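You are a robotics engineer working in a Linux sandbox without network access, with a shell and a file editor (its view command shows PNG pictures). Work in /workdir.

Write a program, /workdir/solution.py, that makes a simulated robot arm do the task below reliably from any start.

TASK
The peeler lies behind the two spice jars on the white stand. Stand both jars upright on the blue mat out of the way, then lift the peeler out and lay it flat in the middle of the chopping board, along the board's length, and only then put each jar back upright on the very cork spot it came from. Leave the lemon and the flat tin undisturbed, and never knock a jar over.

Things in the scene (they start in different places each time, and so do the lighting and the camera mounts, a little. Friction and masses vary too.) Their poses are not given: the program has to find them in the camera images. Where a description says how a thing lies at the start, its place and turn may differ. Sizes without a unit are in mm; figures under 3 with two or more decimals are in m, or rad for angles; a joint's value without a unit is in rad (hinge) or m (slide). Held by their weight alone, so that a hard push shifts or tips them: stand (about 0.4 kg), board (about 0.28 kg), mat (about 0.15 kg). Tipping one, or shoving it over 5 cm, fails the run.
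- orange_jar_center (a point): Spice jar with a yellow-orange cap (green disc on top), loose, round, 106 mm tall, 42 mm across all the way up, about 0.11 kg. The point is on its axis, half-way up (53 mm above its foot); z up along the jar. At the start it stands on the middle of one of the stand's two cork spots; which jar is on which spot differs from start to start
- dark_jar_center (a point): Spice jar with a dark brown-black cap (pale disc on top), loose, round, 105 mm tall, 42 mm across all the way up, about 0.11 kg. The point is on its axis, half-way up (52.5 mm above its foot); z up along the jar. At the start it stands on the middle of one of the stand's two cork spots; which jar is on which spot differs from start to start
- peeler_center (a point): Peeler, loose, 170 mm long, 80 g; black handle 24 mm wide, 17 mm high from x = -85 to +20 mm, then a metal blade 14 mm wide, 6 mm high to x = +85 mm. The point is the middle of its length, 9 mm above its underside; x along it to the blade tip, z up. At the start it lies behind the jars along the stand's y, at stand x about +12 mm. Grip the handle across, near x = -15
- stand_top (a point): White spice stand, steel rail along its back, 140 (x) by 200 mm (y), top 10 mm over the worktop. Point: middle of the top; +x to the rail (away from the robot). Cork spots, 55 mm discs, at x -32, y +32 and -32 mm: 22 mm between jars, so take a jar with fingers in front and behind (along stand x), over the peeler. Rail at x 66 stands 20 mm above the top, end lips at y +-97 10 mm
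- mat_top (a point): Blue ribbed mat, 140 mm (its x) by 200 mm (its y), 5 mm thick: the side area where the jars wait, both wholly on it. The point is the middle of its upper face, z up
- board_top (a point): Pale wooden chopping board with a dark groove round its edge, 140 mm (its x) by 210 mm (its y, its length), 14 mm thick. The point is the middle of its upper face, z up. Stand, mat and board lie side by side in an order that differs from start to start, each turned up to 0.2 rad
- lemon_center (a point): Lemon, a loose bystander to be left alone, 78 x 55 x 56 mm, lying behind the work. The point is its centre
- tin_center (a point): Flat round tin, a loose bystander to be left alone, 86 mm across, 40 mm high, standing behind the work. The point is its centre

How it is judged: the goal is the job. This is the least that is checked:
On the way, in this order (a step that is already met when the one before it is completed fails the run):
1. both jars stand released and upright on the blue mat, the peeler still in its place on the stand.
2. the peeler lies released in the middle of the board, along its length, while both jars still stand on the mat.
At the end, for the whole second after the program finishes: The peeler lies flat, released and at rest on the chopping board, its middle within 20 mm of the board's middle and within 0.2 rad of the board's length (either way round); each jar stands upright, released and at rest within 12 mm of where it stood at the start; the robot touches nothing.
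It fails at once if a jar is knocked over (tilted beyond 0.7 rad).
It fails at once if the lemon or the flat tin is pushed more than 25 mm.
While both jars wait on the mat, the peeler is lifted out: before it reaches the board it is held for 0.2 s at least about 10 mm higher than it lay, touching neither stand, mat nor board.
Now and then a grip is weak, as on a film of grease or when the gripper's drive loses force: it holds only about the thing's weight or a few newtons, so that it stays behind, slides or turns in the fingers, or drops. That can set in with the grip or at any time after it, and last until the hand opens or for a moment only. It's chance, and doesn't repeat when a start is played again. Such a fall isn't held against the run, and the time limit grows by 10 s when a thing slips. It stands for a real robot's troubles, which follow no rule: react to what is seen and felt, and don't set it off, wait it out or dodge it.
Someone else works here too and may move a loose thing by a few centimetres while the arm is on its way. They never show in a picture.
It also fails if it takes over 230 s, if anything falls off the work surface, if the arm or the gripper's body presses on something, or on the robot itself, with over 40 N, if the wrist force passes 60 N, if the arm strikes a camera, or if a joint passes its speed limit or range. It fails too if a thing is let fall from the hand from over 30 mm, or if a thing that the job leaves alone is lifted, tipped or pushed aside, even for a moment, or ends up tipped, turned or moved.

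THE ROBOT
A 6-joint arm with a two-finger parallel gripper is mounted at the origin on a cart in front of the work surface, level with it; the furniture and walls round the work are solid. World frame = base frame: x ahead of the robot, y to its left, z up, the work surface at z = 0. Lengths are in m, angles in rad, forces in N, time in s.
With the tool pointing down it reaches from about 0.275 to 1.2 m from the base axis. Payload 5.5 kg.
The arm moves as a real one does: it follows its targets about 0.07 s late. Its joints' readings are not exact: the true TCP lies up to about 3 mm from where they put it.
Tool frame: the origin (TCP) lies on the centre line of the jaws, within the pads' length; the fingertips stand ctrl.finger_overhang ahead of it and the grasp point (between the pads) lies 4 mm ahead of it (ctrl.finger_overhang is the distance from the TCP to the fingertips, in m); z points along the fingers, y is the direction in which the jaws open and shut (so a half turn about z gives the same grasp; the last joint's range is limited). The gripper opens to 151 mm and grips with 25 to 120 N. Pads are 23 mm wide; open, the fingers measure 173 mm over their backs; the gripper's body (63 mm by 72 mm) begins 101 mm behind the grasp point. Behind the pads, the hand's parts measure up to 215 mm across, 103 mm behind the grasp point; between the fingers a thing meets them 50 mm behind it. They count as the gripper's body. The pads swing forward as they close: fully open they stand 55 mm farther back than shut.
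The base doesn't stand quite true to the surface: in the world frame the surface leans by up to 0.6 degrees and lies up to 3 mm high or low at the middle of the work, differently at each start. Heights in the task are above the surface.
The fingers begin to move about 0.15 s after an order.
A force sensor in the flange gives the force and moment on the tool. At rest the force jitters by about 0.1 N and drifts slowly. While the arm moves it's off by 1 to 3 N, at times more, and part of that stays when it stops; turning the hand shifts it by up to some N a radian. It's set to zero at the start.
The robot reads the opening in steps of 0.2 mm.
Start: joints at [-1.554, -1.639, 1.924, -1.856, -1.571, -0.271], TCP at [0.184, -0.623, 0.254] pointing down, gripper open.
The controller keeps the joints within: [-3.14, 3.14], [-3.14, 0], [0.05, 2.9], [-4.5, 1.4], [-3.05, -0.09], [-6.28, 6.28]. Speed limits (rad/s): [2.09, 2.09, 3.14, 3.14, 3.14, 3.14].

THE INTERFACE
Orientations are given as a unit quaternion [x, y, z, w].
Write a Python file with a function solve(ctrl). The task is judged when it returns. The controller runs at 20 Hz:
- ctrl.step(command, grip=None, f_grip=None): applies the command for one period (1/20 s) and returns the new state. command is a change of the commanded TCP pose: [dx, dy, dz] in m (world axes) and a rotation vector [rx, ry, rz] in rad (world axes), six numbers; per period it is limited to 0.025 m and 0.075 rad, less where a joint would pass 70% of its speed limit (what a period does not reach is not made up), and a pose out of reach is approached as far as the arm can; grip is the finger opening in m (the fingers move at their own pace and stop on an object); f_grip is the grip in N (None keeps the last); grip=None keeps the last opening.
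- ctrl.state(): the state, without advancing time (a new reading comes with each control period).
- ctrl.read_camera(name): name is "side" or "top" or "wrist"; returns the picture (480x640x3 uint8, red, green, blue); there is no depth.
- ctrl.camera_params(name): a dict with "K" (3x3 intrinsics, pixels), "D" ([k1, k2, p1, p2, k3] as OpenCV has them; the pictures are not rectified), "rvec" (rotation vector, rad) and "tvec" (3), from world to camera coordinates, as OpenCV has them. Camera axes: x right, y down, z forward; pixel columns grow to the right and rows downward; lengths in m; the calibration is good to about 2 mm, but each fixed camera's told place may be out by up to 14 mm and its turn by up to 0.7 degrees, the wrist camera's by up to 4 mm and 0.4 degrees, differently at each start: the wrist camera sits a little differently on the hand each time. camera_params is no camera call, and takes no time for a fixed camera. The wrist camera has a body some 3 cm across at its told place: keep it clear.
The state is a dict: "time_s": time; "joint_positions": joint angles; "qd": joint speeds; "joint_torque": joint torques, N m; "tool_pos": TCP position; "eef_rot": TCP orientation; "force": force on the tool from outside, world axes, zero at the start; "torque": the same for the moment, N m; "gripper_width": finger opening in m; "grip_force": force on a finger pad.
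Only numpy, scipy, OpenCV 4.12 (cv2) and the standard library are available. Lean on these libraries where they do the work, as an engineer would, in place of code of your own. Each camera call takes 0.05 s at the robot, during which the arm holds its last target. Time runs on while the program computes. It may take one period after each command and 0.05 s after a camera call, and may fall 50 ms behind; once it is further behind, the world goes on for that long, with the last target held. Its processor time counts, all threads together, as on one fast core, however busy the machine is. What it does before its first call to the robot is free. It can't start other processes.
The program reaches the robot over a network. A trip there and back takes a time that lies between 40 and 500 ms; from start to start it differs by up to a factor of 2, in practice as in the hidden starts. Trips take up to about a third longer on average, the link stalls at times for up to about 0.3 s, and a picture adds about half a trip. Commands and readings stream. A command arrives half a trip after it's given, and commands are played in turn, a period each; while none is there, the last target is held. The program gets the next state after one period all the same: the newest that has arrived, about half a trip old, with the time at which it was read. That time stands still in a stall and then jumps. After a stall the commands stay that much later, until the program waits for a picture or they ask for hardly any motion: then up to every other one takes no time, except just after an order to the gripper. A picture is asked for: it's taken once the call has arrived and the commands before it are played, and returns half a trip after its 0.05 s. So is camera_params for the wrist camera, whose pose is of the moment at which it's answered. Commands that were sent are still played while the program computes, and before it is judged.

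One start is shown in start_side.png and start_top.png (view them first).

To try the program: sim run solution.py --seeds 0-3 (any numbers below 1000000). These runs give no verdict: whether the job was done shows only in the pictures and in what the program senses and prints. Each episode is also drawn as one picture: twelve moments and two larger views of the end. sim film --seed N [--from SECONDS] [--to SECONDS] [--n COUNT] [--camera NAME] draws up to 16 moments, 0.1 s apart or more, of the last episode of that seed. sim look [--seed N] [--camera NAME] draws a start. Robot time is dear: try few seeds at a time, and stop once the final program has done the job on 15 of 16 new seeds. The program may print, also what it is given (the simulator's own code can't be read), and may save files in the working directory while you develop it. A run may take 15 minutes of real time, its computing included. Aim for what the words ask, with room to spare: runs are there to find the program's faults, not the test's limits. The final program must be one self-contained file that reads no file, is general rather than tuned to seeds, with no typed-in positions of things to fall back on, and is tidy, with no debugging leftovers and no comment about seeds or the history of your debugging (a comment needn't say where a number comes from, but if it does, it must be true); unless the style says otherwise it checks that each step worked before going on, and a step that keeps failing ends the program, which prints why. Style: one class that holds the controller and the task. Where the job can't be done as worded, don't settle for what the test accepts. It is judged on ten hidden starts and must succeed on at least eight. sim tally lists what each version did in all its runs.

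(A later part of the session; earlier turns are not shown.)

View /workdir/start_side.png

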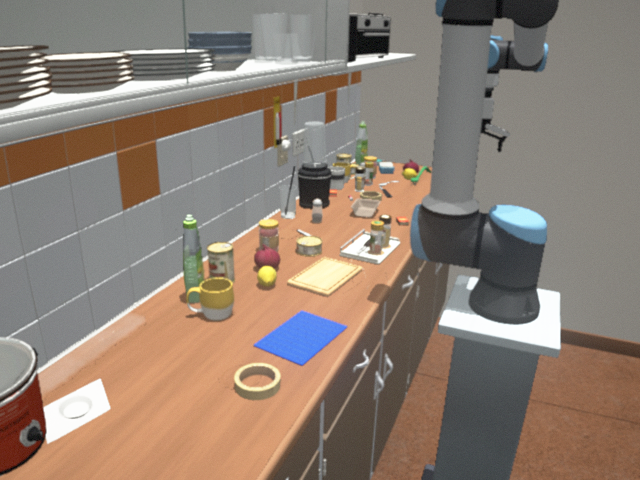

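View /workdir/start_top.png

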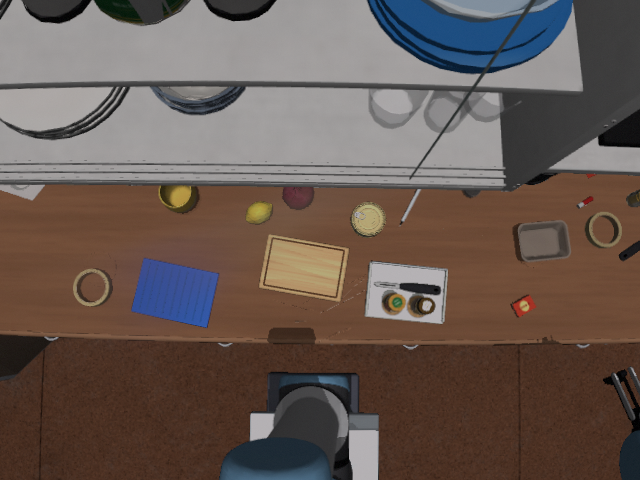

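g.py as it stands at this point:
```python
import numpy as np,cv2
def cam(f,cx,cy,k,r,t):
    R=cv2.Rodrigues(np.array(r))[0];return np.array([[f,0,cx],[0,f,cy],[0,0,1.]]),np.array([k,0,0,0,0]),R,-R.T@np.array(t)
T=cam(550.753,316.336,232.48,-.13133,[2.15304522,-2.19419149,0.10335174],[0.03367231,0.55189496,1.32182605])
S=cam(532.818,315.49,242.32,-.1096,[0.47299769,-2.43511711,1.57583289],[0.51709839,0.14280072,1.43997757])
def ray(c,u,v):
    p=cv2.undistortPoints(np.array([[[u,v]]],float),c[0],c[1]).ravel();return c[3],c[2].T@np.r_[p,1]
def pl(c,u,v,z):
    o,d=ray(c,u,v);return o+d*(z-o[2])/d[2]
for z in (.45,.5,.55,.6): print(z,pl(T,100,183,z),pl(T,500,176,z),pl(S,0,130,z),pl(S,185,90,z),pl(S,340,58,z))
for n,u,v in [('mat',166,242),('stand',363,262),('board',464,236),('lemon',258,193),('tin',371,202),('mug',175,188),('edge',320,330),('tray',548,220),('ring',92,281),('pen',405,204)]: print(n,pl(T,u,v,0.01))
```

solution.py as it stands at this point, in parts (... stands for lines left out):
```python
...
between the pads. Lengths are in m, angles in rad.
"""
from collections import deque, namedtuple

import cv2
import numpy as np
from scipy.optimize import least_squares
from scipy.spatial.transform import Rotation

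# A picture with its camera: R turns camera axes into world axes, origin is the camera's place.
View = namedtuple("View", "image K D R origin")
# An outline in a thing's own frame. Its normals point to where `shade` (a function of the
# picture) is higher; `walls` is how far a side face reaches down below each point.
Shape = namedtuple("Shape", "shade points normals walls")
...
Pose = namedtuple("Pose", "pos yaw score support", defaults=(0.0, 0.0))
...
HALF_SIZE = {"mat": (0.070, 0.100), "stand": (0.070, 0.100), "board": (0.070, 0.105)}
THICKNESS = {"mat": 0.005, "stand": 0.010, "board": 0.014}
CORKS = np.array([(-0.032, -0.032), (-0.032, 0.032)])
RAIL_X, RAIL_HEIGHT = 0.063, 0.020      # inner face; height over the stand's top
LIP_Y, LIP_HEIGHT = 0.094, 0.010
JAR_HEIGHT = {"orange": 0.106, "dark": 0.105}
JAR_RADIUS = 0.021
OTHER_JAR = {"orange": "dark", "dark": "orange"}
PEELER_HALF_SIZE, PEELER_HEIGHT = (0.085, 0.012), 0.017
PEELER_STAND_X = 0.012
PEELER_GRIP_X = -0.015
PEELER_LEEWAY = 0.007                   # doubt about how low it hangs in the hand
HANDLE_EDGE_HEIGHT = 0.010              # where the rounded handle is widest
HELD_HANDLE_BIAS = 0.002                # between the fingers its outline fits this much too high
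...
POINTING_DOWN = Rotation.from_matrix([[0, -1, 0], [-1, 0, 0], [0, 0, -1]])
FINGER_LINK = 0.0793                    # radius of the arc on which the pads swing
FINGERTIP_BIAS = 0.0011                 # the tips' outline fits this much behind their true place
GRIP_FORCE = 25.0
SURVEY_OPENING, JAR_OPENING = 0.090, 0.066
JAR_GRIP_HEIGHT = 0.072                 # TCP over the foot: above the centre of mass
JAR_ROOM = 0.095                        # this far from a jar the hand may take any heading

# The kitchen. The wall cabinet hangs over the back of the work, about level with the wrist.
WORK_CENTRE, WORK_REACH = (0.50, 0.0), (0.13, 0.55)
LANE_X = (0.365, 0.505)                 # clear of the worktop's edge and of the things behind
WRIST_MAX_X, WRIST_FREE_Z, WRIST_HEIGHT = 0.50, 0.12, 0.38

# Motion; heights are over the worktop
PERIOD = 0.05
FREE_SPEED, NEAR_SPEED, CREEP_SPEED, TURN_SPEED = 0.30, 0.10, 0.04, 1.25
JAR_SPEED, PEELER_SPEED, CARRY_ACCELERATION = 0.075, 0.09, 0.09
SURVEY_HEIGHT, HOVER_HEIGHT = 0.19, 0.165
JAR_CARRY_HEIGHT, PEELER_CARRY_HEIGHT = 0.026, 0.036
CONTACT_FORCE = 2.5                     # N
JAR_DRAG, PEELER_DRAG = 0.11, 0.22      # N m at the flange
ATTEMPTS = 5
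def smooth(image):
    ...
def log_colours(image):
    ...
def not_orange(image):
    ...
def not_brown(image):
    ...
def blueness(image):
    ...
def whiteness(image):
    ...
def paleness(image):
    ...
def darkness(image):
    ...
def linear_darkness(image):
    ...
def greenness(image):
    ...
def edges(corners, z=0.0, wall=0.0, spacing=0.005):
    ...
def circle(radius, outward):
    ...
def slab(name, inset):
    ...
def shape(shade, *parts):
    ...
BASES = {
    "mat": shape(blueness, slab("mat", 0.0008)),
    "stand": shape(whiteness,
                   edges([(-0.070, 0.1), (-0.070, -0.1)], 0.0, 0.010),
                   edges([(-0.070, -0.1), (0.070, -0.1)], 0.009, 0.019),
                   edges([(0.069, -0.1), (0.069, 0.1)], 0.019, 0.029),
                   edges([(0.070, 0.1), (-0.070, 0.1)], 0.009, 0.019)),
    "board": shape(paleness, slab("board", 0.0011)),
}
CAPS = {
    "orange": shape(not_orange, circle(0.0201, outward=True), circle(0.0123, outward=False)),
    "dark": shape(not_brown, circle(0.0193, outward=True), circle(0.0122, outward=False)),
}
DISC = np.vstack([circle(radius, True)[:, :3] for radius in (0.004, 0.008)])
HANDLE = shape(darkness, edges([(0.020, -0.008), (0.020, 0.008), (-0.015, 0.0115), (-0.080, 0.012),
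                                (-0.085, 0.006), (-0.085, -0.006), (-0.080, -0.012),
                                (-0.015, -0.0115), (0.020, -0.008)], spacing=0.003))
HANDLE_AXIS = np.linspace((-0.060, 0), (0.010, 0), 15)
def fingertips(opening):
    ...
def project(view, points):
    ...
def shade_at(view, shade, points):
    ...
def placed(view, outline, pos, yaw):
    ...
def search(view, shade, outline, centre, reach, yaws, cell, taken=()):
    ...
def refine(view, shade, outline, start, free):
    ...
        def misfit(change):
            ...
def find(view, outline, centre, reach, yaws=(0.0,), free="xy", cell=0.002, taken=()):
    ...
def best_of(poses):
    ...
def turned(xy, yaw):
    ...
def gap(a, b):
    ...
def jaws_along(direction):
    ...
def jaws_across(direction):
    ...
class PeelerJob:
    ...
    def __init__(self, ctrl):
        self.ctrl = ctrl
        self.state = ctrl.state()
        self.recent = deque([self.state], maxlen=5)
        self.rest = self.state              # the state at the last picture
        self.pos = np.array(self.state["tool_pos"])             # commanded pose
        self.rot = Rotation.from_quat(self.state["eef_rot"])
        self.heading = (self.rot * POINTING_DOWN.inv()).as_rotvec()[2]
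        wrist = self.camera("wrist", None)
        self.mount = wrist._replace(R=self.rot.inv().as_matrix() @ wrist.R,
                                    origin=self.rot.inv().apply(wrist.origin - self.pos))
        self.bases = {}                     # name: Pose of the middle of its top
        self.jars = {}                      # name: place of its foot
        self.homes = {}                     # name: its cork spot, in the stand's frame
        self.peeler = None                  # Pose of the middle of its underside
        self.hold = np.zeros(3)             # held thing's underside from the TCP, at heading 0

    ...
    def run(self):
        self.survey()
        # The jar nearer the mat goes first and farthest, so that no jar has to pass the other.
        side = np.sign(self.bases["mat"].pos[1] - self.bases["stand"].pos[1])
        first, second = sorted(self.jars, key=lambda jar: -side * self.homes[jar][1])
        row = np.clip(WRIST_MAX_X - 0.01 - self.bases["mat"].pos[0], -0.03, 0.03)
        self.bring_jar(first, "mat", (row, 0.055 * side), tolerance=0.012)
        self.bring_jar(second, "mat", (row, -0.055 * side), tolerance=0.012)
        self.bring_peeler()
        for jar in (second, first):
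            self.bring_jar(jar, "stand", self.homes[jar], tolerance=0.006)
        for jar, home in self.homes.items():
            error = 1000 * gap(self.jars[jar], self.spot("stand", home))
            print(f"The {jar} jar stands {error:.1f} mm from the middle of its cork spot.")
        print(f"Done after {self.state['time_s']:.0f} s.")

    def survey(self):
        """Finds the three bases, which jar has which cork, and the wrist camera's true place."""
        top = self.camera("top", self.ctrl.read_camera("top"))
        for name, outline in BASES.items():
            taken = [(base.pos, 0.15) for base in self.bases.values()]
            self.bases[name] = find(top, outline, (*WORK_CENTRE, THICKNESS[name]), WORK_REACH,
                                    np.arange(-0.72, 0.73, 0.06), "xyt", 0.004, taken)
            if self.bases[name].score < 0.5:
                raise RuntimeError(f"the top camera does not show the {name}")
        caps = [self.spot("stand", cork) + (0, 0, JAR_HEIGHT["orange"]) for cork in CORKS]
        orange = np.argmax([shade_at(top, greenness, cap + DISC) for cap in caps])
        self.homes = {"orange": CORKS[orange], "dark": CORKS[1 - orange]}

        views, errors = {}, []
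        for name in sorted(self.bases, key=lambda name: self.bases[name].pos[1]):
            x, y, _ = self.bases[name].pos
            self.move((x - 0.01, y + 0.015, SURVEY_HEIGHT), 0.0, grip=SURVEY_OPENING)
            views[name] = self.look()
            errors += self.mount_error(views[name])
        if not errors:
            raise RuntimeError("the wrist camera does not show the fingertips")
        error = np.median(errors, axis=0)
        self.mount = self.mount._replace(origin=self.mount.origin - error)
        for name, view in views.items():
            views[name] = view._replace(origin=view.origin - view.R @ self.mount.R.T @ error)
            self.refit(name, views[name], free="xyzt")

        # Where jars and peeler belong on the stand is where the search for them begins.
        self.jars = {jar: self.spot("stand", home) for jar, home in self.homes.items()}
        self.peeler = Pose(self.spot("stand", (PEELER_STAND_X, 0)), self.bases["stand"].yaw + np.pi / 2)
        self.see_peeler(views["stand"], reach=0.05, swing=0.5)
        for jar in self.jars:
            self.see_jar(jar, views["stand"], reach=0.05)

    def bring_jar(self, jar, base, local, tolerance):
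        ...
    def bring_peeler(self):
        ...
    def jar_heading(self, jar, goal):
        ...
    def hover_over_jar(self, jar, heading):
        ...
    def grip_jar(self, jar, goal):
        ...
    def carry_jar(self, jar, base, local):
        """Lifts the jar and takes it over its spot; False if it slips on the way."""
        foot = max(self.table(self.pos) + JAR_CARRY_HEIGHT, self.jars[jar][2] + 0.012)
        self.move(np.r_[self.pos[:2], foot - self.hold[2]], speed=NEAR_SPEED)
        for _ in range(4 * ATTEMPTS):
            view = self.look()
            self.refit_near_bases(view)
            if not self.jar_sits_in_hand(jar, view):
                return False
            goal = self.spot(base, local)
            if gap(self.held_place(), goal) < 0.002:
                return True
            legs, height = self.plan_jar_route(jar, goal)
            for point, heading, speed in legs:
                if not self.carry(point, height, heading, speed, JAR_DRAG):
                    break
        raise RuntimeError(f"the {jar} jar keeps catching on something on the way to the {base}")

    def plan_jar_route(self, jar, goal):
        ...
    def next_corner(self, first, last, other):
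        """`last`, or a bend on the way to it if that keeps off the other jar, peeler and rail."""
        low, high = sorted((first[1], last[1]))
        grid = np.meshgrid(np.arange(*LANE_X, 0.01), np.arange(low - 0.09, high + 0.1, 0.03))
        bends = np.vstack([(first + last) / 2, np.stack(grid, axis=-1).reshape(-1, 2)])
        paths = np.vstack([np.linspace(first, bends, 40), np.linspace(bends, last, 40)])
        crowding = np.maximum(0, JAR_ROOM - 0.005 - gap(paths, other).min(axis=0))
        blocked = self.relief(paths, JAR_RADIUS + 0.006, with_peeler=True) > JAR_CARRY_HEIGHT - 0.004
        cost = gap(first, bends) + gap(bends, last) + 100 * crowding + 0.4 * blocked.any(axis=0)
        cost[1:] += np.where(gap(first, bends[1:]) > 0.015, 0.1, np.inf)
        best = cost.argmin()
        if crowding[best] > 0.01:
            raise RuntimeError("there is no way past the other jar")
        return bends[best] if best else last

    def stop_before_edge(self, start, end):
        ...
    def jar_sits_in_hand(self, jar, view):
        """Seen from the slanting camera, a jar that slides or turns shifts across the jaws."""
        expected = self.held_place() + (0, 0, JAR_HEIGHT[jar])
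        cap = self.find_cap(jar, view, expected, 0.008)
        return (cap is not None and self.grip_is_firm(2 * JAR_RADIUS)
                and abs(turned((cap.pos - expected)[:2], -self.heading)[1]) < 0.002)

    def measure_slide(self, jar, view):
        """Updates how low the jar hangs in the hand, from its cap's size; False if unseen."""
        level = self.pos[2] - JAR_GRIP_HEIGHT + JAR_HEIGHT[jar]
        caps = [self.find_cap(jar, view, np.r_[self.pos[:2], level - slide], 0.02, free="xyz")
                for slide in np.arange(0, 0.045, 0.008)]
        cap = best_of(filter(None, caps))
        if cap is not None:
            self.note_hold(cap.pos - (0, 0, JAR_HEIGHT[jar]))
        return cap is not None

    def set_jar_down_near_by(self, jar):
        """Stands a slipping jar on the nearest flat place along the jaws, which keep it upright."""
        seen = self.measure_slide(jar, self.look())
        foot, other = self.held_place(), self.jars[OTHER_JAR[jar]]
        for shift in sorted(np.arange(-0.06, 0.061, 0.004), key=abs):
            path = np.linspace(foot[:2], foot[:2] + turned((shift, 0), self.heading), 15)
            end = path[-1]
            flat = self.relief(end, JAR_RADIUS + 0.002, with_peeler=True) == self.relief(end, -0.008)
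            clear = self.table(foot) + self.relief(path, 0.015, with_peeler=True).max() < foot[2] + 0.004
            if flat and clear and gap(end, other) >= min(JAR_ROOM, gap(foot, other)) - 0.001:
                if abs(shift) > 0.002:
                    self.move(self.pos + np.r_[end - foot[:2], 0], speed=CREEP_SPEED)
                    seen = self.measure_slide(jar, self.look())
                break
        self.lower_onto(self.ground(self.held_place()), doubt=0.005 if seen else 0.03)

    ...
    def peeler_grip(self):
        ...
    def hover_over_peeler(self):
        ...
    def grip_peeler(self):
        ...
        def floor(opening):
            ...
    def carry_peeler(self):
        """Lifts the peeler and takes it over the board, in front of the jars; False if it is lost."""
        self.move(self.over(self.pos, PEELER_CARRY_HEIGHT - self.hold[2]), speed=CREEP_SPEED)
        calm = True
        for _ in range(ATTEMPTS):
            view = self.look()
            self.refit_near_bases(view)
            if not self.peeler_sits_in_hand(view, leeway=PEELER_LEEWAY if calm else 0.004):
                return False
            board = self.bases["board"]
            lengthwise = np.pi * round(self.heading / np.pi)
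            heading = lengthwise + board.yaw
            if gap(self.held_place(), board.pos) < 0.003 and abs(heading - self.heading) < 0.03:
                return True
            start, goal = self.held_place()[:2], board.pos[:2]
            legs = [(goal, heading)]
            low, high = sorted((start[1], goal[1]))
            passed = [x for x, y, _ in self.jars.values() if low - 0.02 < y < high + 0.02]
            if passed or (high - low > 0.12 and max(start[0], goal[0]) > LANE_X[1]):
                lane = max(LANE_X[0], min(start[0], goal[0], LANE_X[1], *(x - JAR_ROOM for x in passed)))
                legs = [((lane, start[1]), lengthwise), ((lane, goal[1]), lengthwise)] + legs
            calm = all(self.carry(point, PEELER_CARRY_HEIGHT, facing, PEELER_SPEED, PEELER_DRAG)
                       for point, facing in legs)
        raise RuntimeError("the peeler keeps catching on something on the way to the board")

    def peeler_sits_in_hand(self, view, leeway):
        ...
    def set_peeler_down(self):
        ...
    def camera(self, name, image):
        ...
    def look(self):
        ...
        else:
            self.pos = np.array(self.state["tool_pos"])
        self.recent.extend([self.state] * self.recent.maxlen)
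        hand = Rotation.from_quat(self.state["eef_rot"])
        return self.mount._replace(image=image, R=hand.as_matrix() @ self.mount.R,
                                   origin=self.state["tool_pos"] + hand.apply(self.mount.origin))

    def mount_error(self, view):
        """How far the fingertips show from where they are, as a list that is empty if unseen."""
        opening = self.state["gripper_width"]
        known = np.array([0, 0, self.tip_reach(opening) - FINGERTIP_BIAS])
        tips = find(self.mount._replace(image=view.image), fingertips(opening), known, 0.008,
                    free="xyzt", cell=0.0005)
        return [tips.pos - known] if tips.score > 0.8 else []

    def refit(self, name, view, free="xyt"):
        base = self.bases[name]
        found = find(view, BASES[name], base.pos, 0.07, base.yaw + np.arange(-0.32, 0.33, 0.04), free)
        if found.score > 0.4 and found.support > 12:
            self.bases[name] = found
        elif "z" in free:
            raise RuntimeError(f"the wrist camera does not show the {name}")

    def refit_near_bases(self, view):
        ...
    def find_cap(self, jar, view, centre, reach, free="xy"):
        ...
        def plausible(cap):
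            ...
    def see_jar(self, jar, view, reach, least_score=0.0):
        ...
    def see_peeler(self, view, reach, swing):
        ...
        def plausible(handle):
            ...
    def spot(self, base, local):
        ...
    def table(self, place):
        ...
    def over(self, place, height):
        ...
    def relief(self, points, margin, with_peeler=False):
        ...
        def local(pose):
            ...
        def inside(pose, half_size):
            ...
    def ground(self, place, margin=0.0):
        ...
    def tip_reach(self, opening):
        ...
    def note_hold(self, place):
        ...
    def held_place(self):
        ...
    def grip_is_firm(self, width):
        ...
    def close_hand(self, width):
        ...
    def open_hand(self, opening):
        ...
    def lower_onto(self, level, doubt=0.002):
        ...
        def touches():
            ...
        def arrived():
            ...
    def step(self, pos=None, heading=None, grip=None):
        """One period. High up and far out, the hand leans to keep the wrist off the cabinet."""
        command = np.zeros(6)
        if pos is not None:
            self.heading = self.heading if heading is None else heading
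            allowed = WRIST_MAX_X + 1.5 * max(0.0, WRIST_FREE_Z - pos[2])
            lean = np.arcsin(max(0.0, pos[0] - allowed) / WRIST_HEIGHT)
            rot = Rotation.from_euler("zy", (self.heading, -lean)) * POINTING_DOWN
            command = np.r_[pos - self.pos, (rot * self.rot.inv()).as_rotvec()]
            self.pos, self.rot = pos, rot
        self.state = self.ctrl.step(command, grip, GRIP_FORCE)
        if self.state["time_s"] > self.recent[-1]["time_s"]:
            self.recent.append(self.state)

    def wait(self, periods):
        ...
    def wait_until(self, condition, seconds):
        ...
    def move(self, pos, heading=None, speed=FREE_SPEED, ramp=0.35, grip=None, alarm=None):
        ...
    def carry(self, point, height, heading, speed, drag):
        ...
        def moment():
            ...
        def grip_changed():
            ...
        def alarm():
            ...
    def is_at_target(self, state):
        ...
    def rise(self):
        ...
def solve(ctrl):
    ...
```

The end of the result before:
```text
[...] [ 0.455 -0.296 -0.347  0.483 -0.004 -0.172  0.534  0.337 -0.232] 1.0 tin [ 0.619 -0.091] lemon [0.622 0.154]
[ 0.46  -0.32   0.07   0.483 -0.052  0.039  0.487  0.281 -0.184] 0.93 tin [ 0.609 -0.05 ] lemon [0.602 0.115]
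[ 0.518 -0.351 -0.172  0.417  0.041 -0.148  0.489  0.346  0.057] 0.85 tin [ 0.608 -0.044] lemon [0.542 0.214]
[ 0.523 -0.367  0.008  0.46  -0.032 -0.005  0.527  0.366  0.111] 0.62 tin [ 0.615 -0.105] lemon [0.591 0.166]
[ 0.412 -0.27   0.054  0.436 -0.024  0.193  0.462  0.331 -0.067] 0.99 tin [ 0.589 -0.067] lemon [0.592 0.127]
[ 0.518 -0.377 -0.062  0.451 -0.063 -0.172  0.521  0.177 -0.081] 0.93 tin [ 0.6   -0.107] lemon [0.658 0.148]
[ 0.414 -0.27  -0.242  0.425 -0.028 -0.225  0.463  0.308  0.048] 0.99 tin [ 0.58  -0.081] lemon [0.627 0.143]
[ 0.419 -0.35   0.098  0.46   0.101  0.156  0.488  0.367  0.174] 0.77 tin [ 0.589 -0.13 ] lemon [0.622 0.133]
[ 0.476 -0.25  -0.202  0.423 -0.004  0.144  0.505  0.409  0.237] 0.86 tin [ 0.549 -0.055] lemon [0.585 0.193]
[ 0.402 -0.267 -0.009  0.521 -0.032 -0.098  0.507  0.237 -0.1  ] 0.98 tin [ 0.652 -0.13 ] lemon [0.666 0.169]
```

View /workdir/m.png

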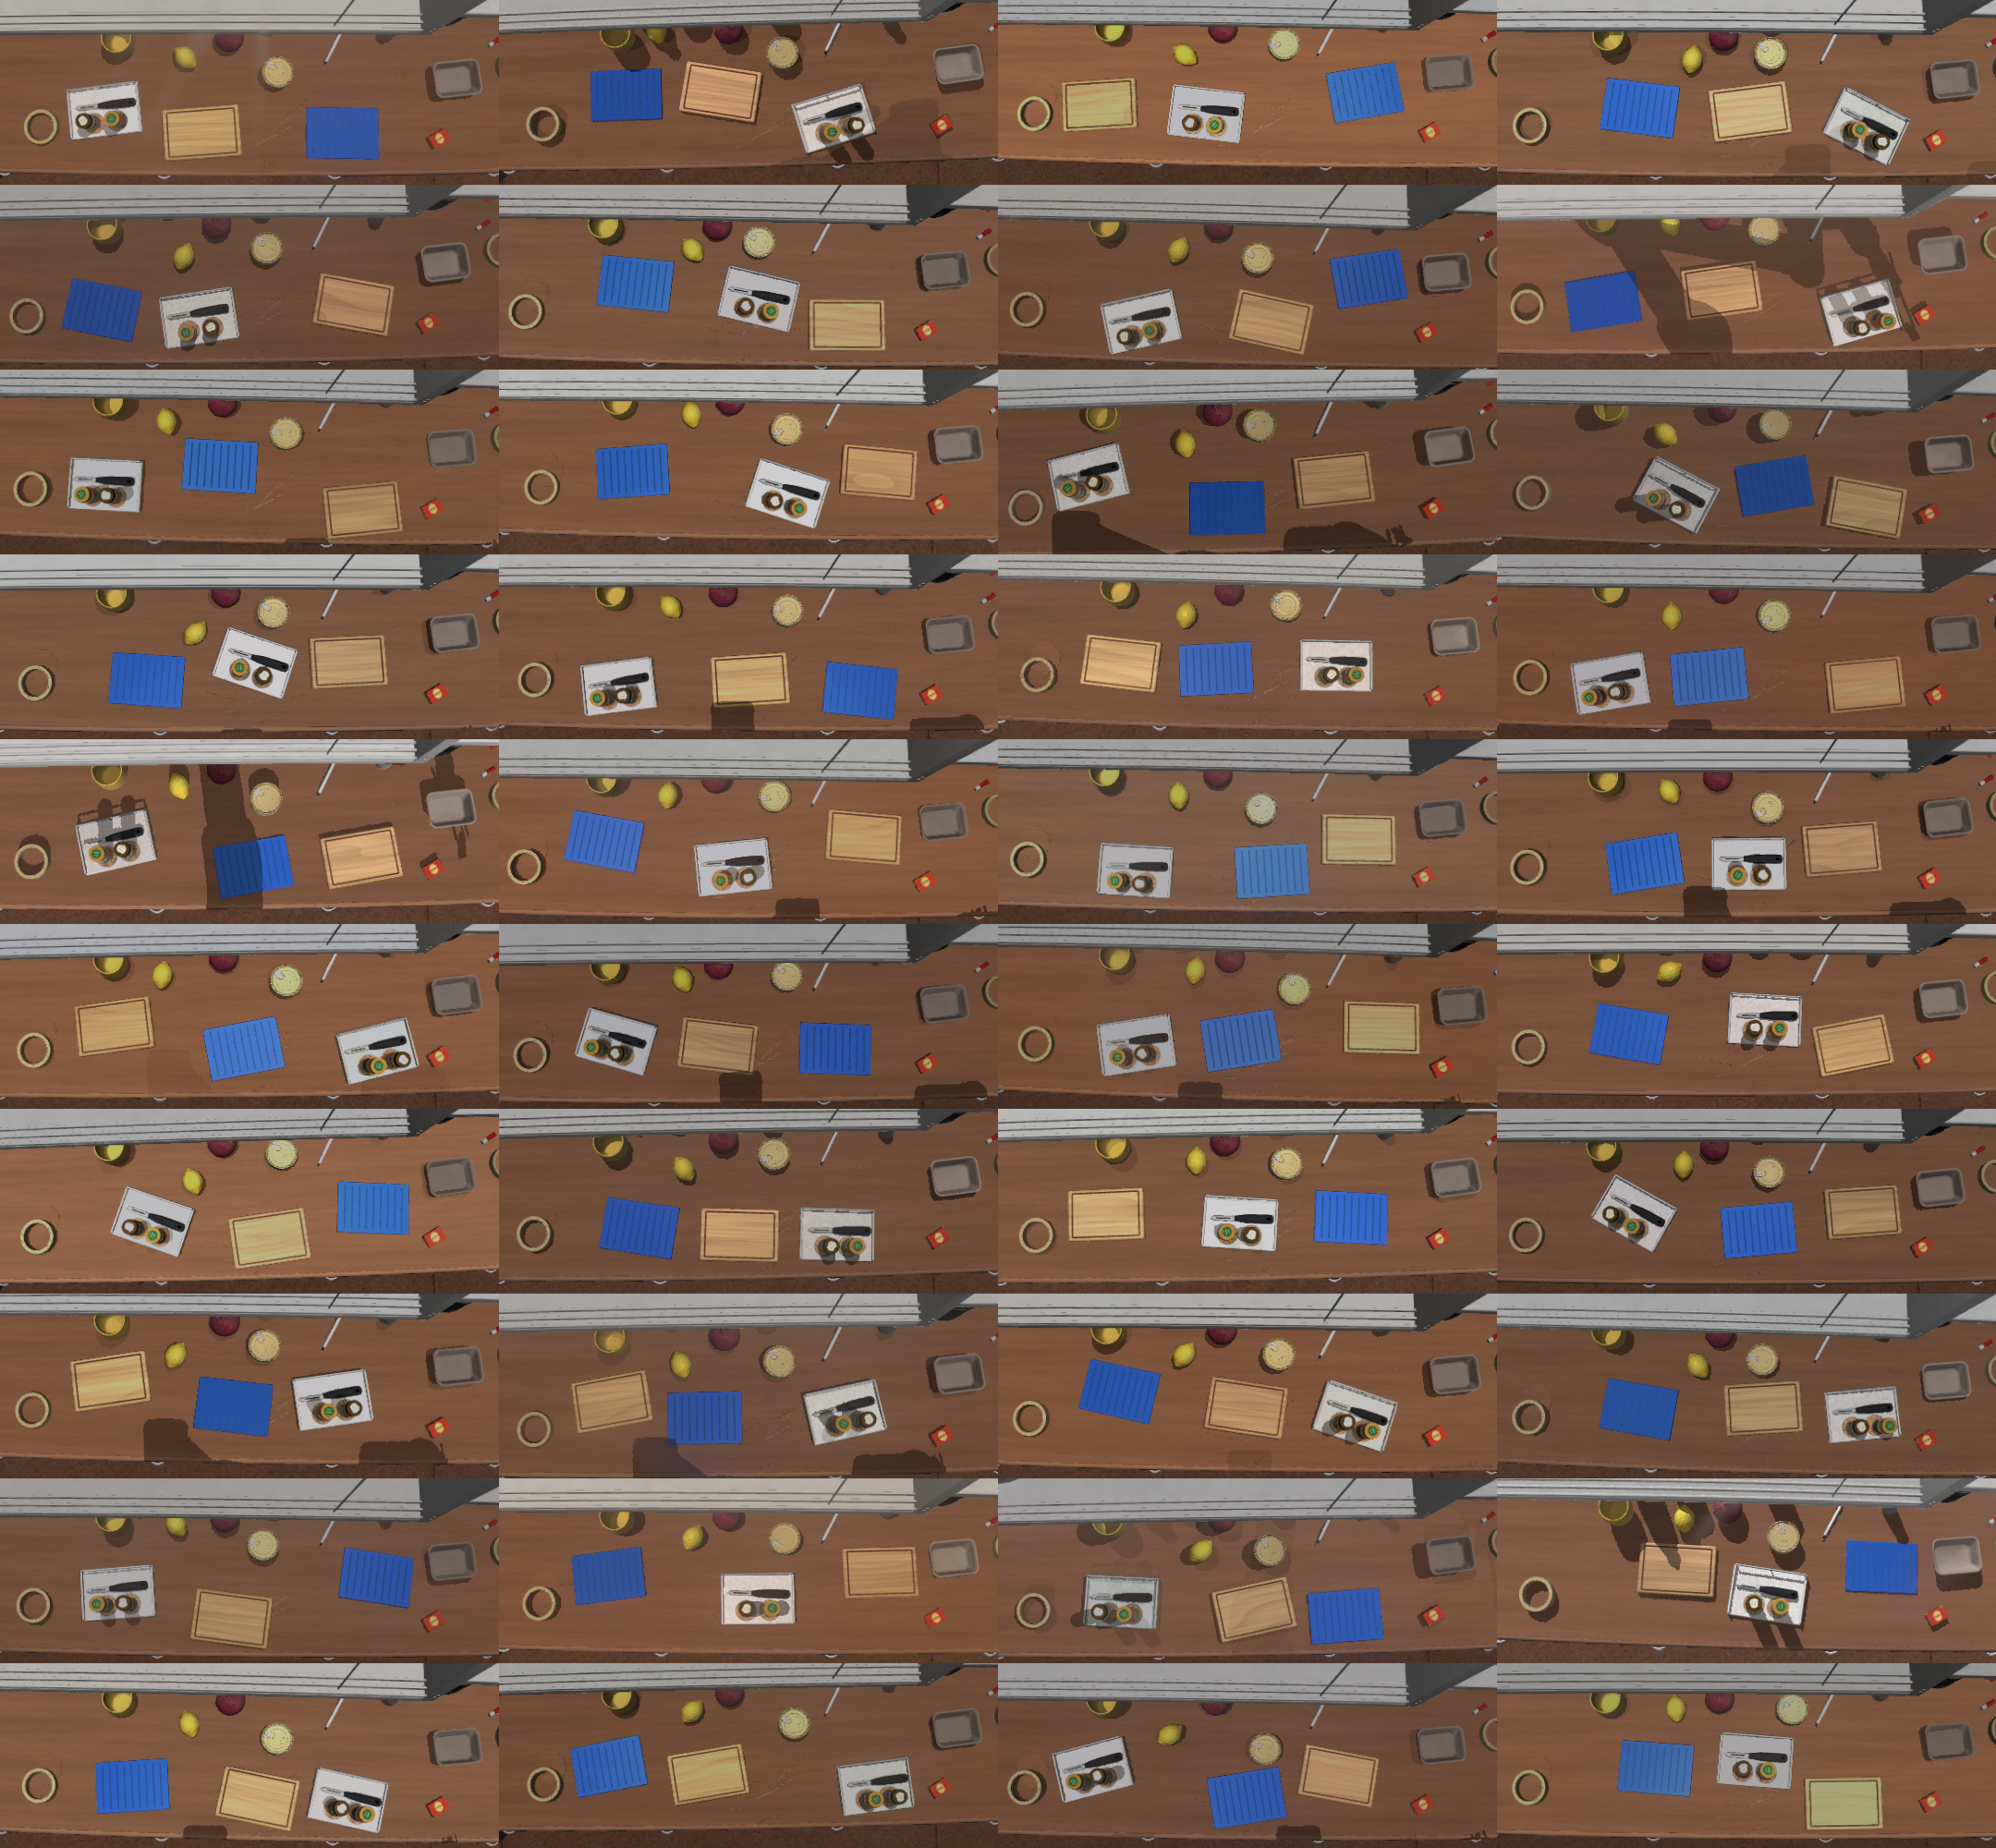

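```bash
cd /workdir; python3 - <<'E'
s=open('solution.py').read()
def rep(a,b,n=1):
    global s
    assert s.count(a)==n,(a,s.count(a)); s=s.replace(a,b)
rep("from scipy.spatial.transform","from scipy.spatial import KDTree\nfrom scipy.spatial.transform")
rep('''WORK_CENTRE, WORK_REACH = (0.50, 0.0), (0.13, 0.55)
LANE_X = (0.365, 0.505)                 # clear of the worktop's edge and of the things behind
WRIST_MAX_X, WRIST_FREE_Z, WRIST_HEIGHT = 0.50, 0.12, 0.38
''','''WORK_CENTRE, WORK_REACH = (0.51, 0.0), (0.16, 0.55)     # where the bases are searched for
BEHIND_X = (0.47, 0.70)                 # where bystanders are searched for
BYSTANDER_ROOM = 0.045                  # from the middle of a carried thing
LANE_X = (0.365, 0.505)                 # for detours; clear of the worktop's edge
WRIST_HEIGHT = 0.38                     # over the TCP
WRIST_LIMIT = ((0.06, 0.09, 0.12), (0.65, 0.56, 0.50))  # TCP's z, and the wrist's largest x there
JAR_ROW_X = 0.49                        # jars wait as near this as the mat allows
''')
rep("WRIST_MAX_X - 0.01 - self","JAR_ROW_X - self")
rep('''            allowed = WRIST_MAX_X + 1.5 * max(0.0, WRIST_FREE_Z - pos[2])
            lean = np.arcsin(max(0.0, pos[0] - allowed) / WRIST_HEIGHT)
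''','''            lean = np.arcsin(max(0.0, pos[0] - np.interp(pos[2], *WRIST_LIMIT)) / WRIST_HEIGHT)
''')
rep('''        self.hold = np.zeros(3) ''','''        self.bystanders = None              # KDTree of the places that other things take up
        self.hold = np.zeros(3) ''')
rep('''1 - orange]}

''','''1 - orange]}
        taken_up = self.find_bystanders(top)
        from_top = dict(self.bases)

''')
rep('''free="xyzt")

        # Where''','''free="xyzt")
        shift = np.median([(self.bases[name].pos - from_top[name].pos)[:2] for name in BASES], axis=0)
        self.bystanders = KDTree(taken_up + shift)

        # Where''')
rep('''"""Finds the three bases, which jar has which cork, and the wrist camera's true place."""''','''"""Finds bases and bystanders, which jar has which cork, and the wrist camera's true place."""''')
rep('''    def refit(self''','''    def find_bystanders(self, top):
        """Places behind the work, off the bases, whose colour is not the worktop's."""
        grid = np.stack(np.meshgrid(np.arange(*BEHIND_X, 0.004), np.arange(-0.6, 0.6, 0.004), 0.015), -1)
        grid = grid[:, :, 0]
        red, green, _ = log_colours(top.image)
        pixels = project(top, grid).reshape(*grid.shape[:2], 2).astype(np.float32)
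        hue = cv2.remap(green - red, pixels, None, cv2.INTER_LINEAR)
        open_top = self.relief(grid, 0.012) == 0
        wood = np.median(hue[open_top & (grid[..., 0] < np.mean(BEHIND_X))])
        other = (open_top & (np.abs(hue - wood) > 0.15)).astype(np.uint8)
        return grid[cv2.morphologyEx(other, cv2.MORPH_OPEN, np.ones((4, 4))) > 0][:, :2]

    def refit(self''')
rep('''that keeps off the other jar, peeler and rail."""''','''that keeps off jar, bystanders, peeler and rail."""''')
rep('''        crowding = np.maximum(0, JAR_ROOM - 0.005 - gap(paths, other).min(axis=0))
''','''        behind = self.bystanders.query(paths, distance_upper_bound=BYSTANDER_ROOM)[0]
        crowding = (np.maximum(0, JAR_ROOM - 0.005 - gap(paths, other).min(axis=0))
                    + np.maximum(0, BYSTANDER_ROOM - behind.min(axis=0)))
''')
rep('''> 0.01:
            raise RuntimeError("there is no way past the other jar")''','''> 0.015:
            raise RuntimeError(f"there is no clear way for a jar to {last.round(2)}")''')
rep('''            passed = [x for x, y, _ in self.jars.values() if low - 0.02 < y < high + 0.02]
            if passed or (high - low > 0.12 and max(start[0], goal[0]) > LANE_X[1]):
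                lane = max(LANE_X[0], min(start[0], goal[0], LANE_X[1], *(x - JAR_ROOM for x in passed)))
''','''            limits = [x - JAR_ROOM for x, y, _ in self.jars.values() if low - 0.02 < y < high + 0.02]
            limits += [x - BYSTANDER_ROOM for x, y in self.bystanders.data if low - 0.09 < y < high + 0.09]
            if high - low > 0.05 and max(start[0], goal[0]) > min(limits, default=np.inf):
                lane = max(LANE_X[0], min(start[0], goal[0], *limits))
''')
rep('over the board, in front of the jars; False if it is lost."""','over the board, in front of all else; False if it slips."""')
rep('''    def mount_error(self''','''    def without_lean(self, view):
        """The view as if the hand, with what it holds, stood upright at the same TCP."""
        upright = Rotation.from_euler("z", self.heading) * POINTING_DOWN * self.rot.inv()
        return view._replace(R=upright.as_matrix() @ view.R,
                             origin=self.pos + upright.apply(view.origin - self.pos))

    def mount_error(self''')
rep("self.jar_sits_in_hand(jar, view):","self.jar_sits_in_hand(jar, self.without_lean(view)):")
rep("            if not self.peeler_sits_in_hand(view, leeway=PEELER_LEEWAY if calm else 0.004):","            if not self.peeler_sits_in_hand(self.without_lean(view), PEELER_LEEWAY if calm else 0.004):")
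rep("self.measure_slide(jar, self.look())","self.measure_slide(jar)",2)
rep("def measure_slide(self, jar, view):","def measure_slide(self, jar):")
rep("        level = self.pos[2] - JAR_GRIP_HEIGHT +","        view = self.without_lean(self.look())\n        level = self.pos[2] - JAR_GRIP_HEIGHT +")
rep('''        grid = np.stack(np.meshgrid(np.arange(*BEHIND_X, 0.004), np.arange(-0.6, 0.6, 0.004), 0.015), -1)
        grid = grid[:, :, 0]
''','''        x, y = np.meshgrid(np.arange(*BEHIND_X, 0.004), np.arange(-0.6, 0.6, 0.004))
        grid = np.dstack([x, y, np.full_like(x, 0.015)])
''')
rep("(grid[..., 0] < np.mean","(x < np.mean")
open('solution.py','w').write(s)
E
cat > t10.py <<'E'
from solution import *
import g,time
np.set_printoptions(precision=3,suppress=True)
K,D,R,c=g.T;tiles=[];S=[]
for f in open('looks.txt').read().split():
    im=cv2.imread(f)[...,::-1].copy();v=View(im.copy(),K,D,R.T,c);j=PeelerJob.__new__(PeelerJob);j.bases={}
    for n,ol in BASES.items():
        j.bases[n]=find(v,ol,(*WORK_CENTRE,THICKNESS[n]),WORK_REACH,np.arange(-.72,.73,.06),'xyt',.004,[(b.pos,.15) for b in j.bases.values()])
    S.append([b.score for b in j.bases.values()])
    P=j.find_bystanders(v);j.bystanders=KDTree(P)
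    for u in project(v,np.c_[P,P[:,0]*0+.015]).round().astype(int): im[u[1],u[0]]=(255,0,255)
    side=np.sign(j.bases['mat'].pos[1]-j.bases['stand'].pos[1]);row=np.clip(JAR_ROW_X-j.bases['mat'].pos[0],-.03,.03)
    A,B=j.spot('stand',(-.032,.032*side)),j.spot('stand',(-.032,-.032*side));MA,MB=j.spot('mat',(row,.055*side)),j.spot('mat',(row,-.055*side))
    j.hold=np.zeros(3);j.heading=0;worst=1;cnt=0;tm=0
    for k,(a,b,o,pe) in enumerate(((A,MA,B,0),(B,MB,MA,0),(MB,B,MA,1),(MA,A,B,1))):
        j.peeler=Pose(j.bases['board'].pos,j.bases['board'].yaw+np.pi/2) if pe else Pose(j.spot('stand',(.012,0)),j.bases['stand'].yaw+np.pi/2)
        j.pos=a.copy();j.jars=dict(orange=a,dark=o)
        for it in range(20):
            if gap(j.pos,b)<.002:break
            t=time.time();legs,h=j.plan_jar_route('orange',b);tm=max(tm,time.time()-t);cnt+=1
            for p,hd,sp in legs:
                q=np.r_[p,.015];worst=min(worst,j.bystanders.query(np.linspace(j.pos,q,50)[:,:2])[0].min());u=project(v,[j.pos,q]).round().astype(int).tolist();cv2.line(im,u[0],u[1],((0,255,0),(0,255,255))[pe] if h<.027 else (255,0,0),1);j.pos=q;j.heading=hd
        else: print('stuck')
    print(cnt,round(worst,3),round(tm,2),end=' | ');tiles.append(im[160:340,90:550,::-1])
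print(np.sort(S,0)[:5])
cv2.imwrite('m.png',np.vstack([np.hstack(tiles[i:i+4]) for i in range(0,40,4)]))
E
python3 t10.py | tail -8
```

View /workdir/m.png

```text
tray [ 0.5746717  -0.56669618  0.01      ]
ring [0.44204551 0.58972571 0.01      ]
pen [ 0.62119225 -0.19960319  0.01      ]
15 0.08 0.01 | 15 0.132 0.01 | 11 0.116 0.01 | 14 0.1 0.01 | 9 0.13 0.01 | 9 0.099 0.01 | 15 0.061 0.01 | 14 0.15 0.01 | 11 0.114 0.01 | 9 0.144 0.01 | 9 0.093 0.01 | 9 0.095 0.01 | 9 0.066 0.01 | 15 0.152 0.01 | 11 0.095 0.01 | 11 0.116 0.01 | 9 0.105 0.01 | 11 0.128 0.01 | 11 0.1 0.01 | 11 0.131 0.01 | 10 0.109 0.01 | 16 0.135 0.01 | 11 0.092 0.01 | 9 0.124 0.01 | 17 0.083 0.01 | 15 0.098 0.01 | 11 0.101 0.01 | 12 0.081 0.01 | 11 0.099 0.01 | 11 0.087 0.01 | 15 0.099 0.01 | 15 0.086 0.01 | 13 0.07 0.01 | 11 0.115 0.01 | 16 0.054 0.01 | 12 0.092 0.01 | 15 0.063 0.01 | 15 0.14 0.01 | 9 0.056 0.01 | 9 0.127 0.01 | [[0.618 0.897 0.707]
 [0.757 0.963 0.786]
 [0.772 0.971 0.793]
 [0.831 0.971 0.821]
 [0.853 0.971 0.843]]
```

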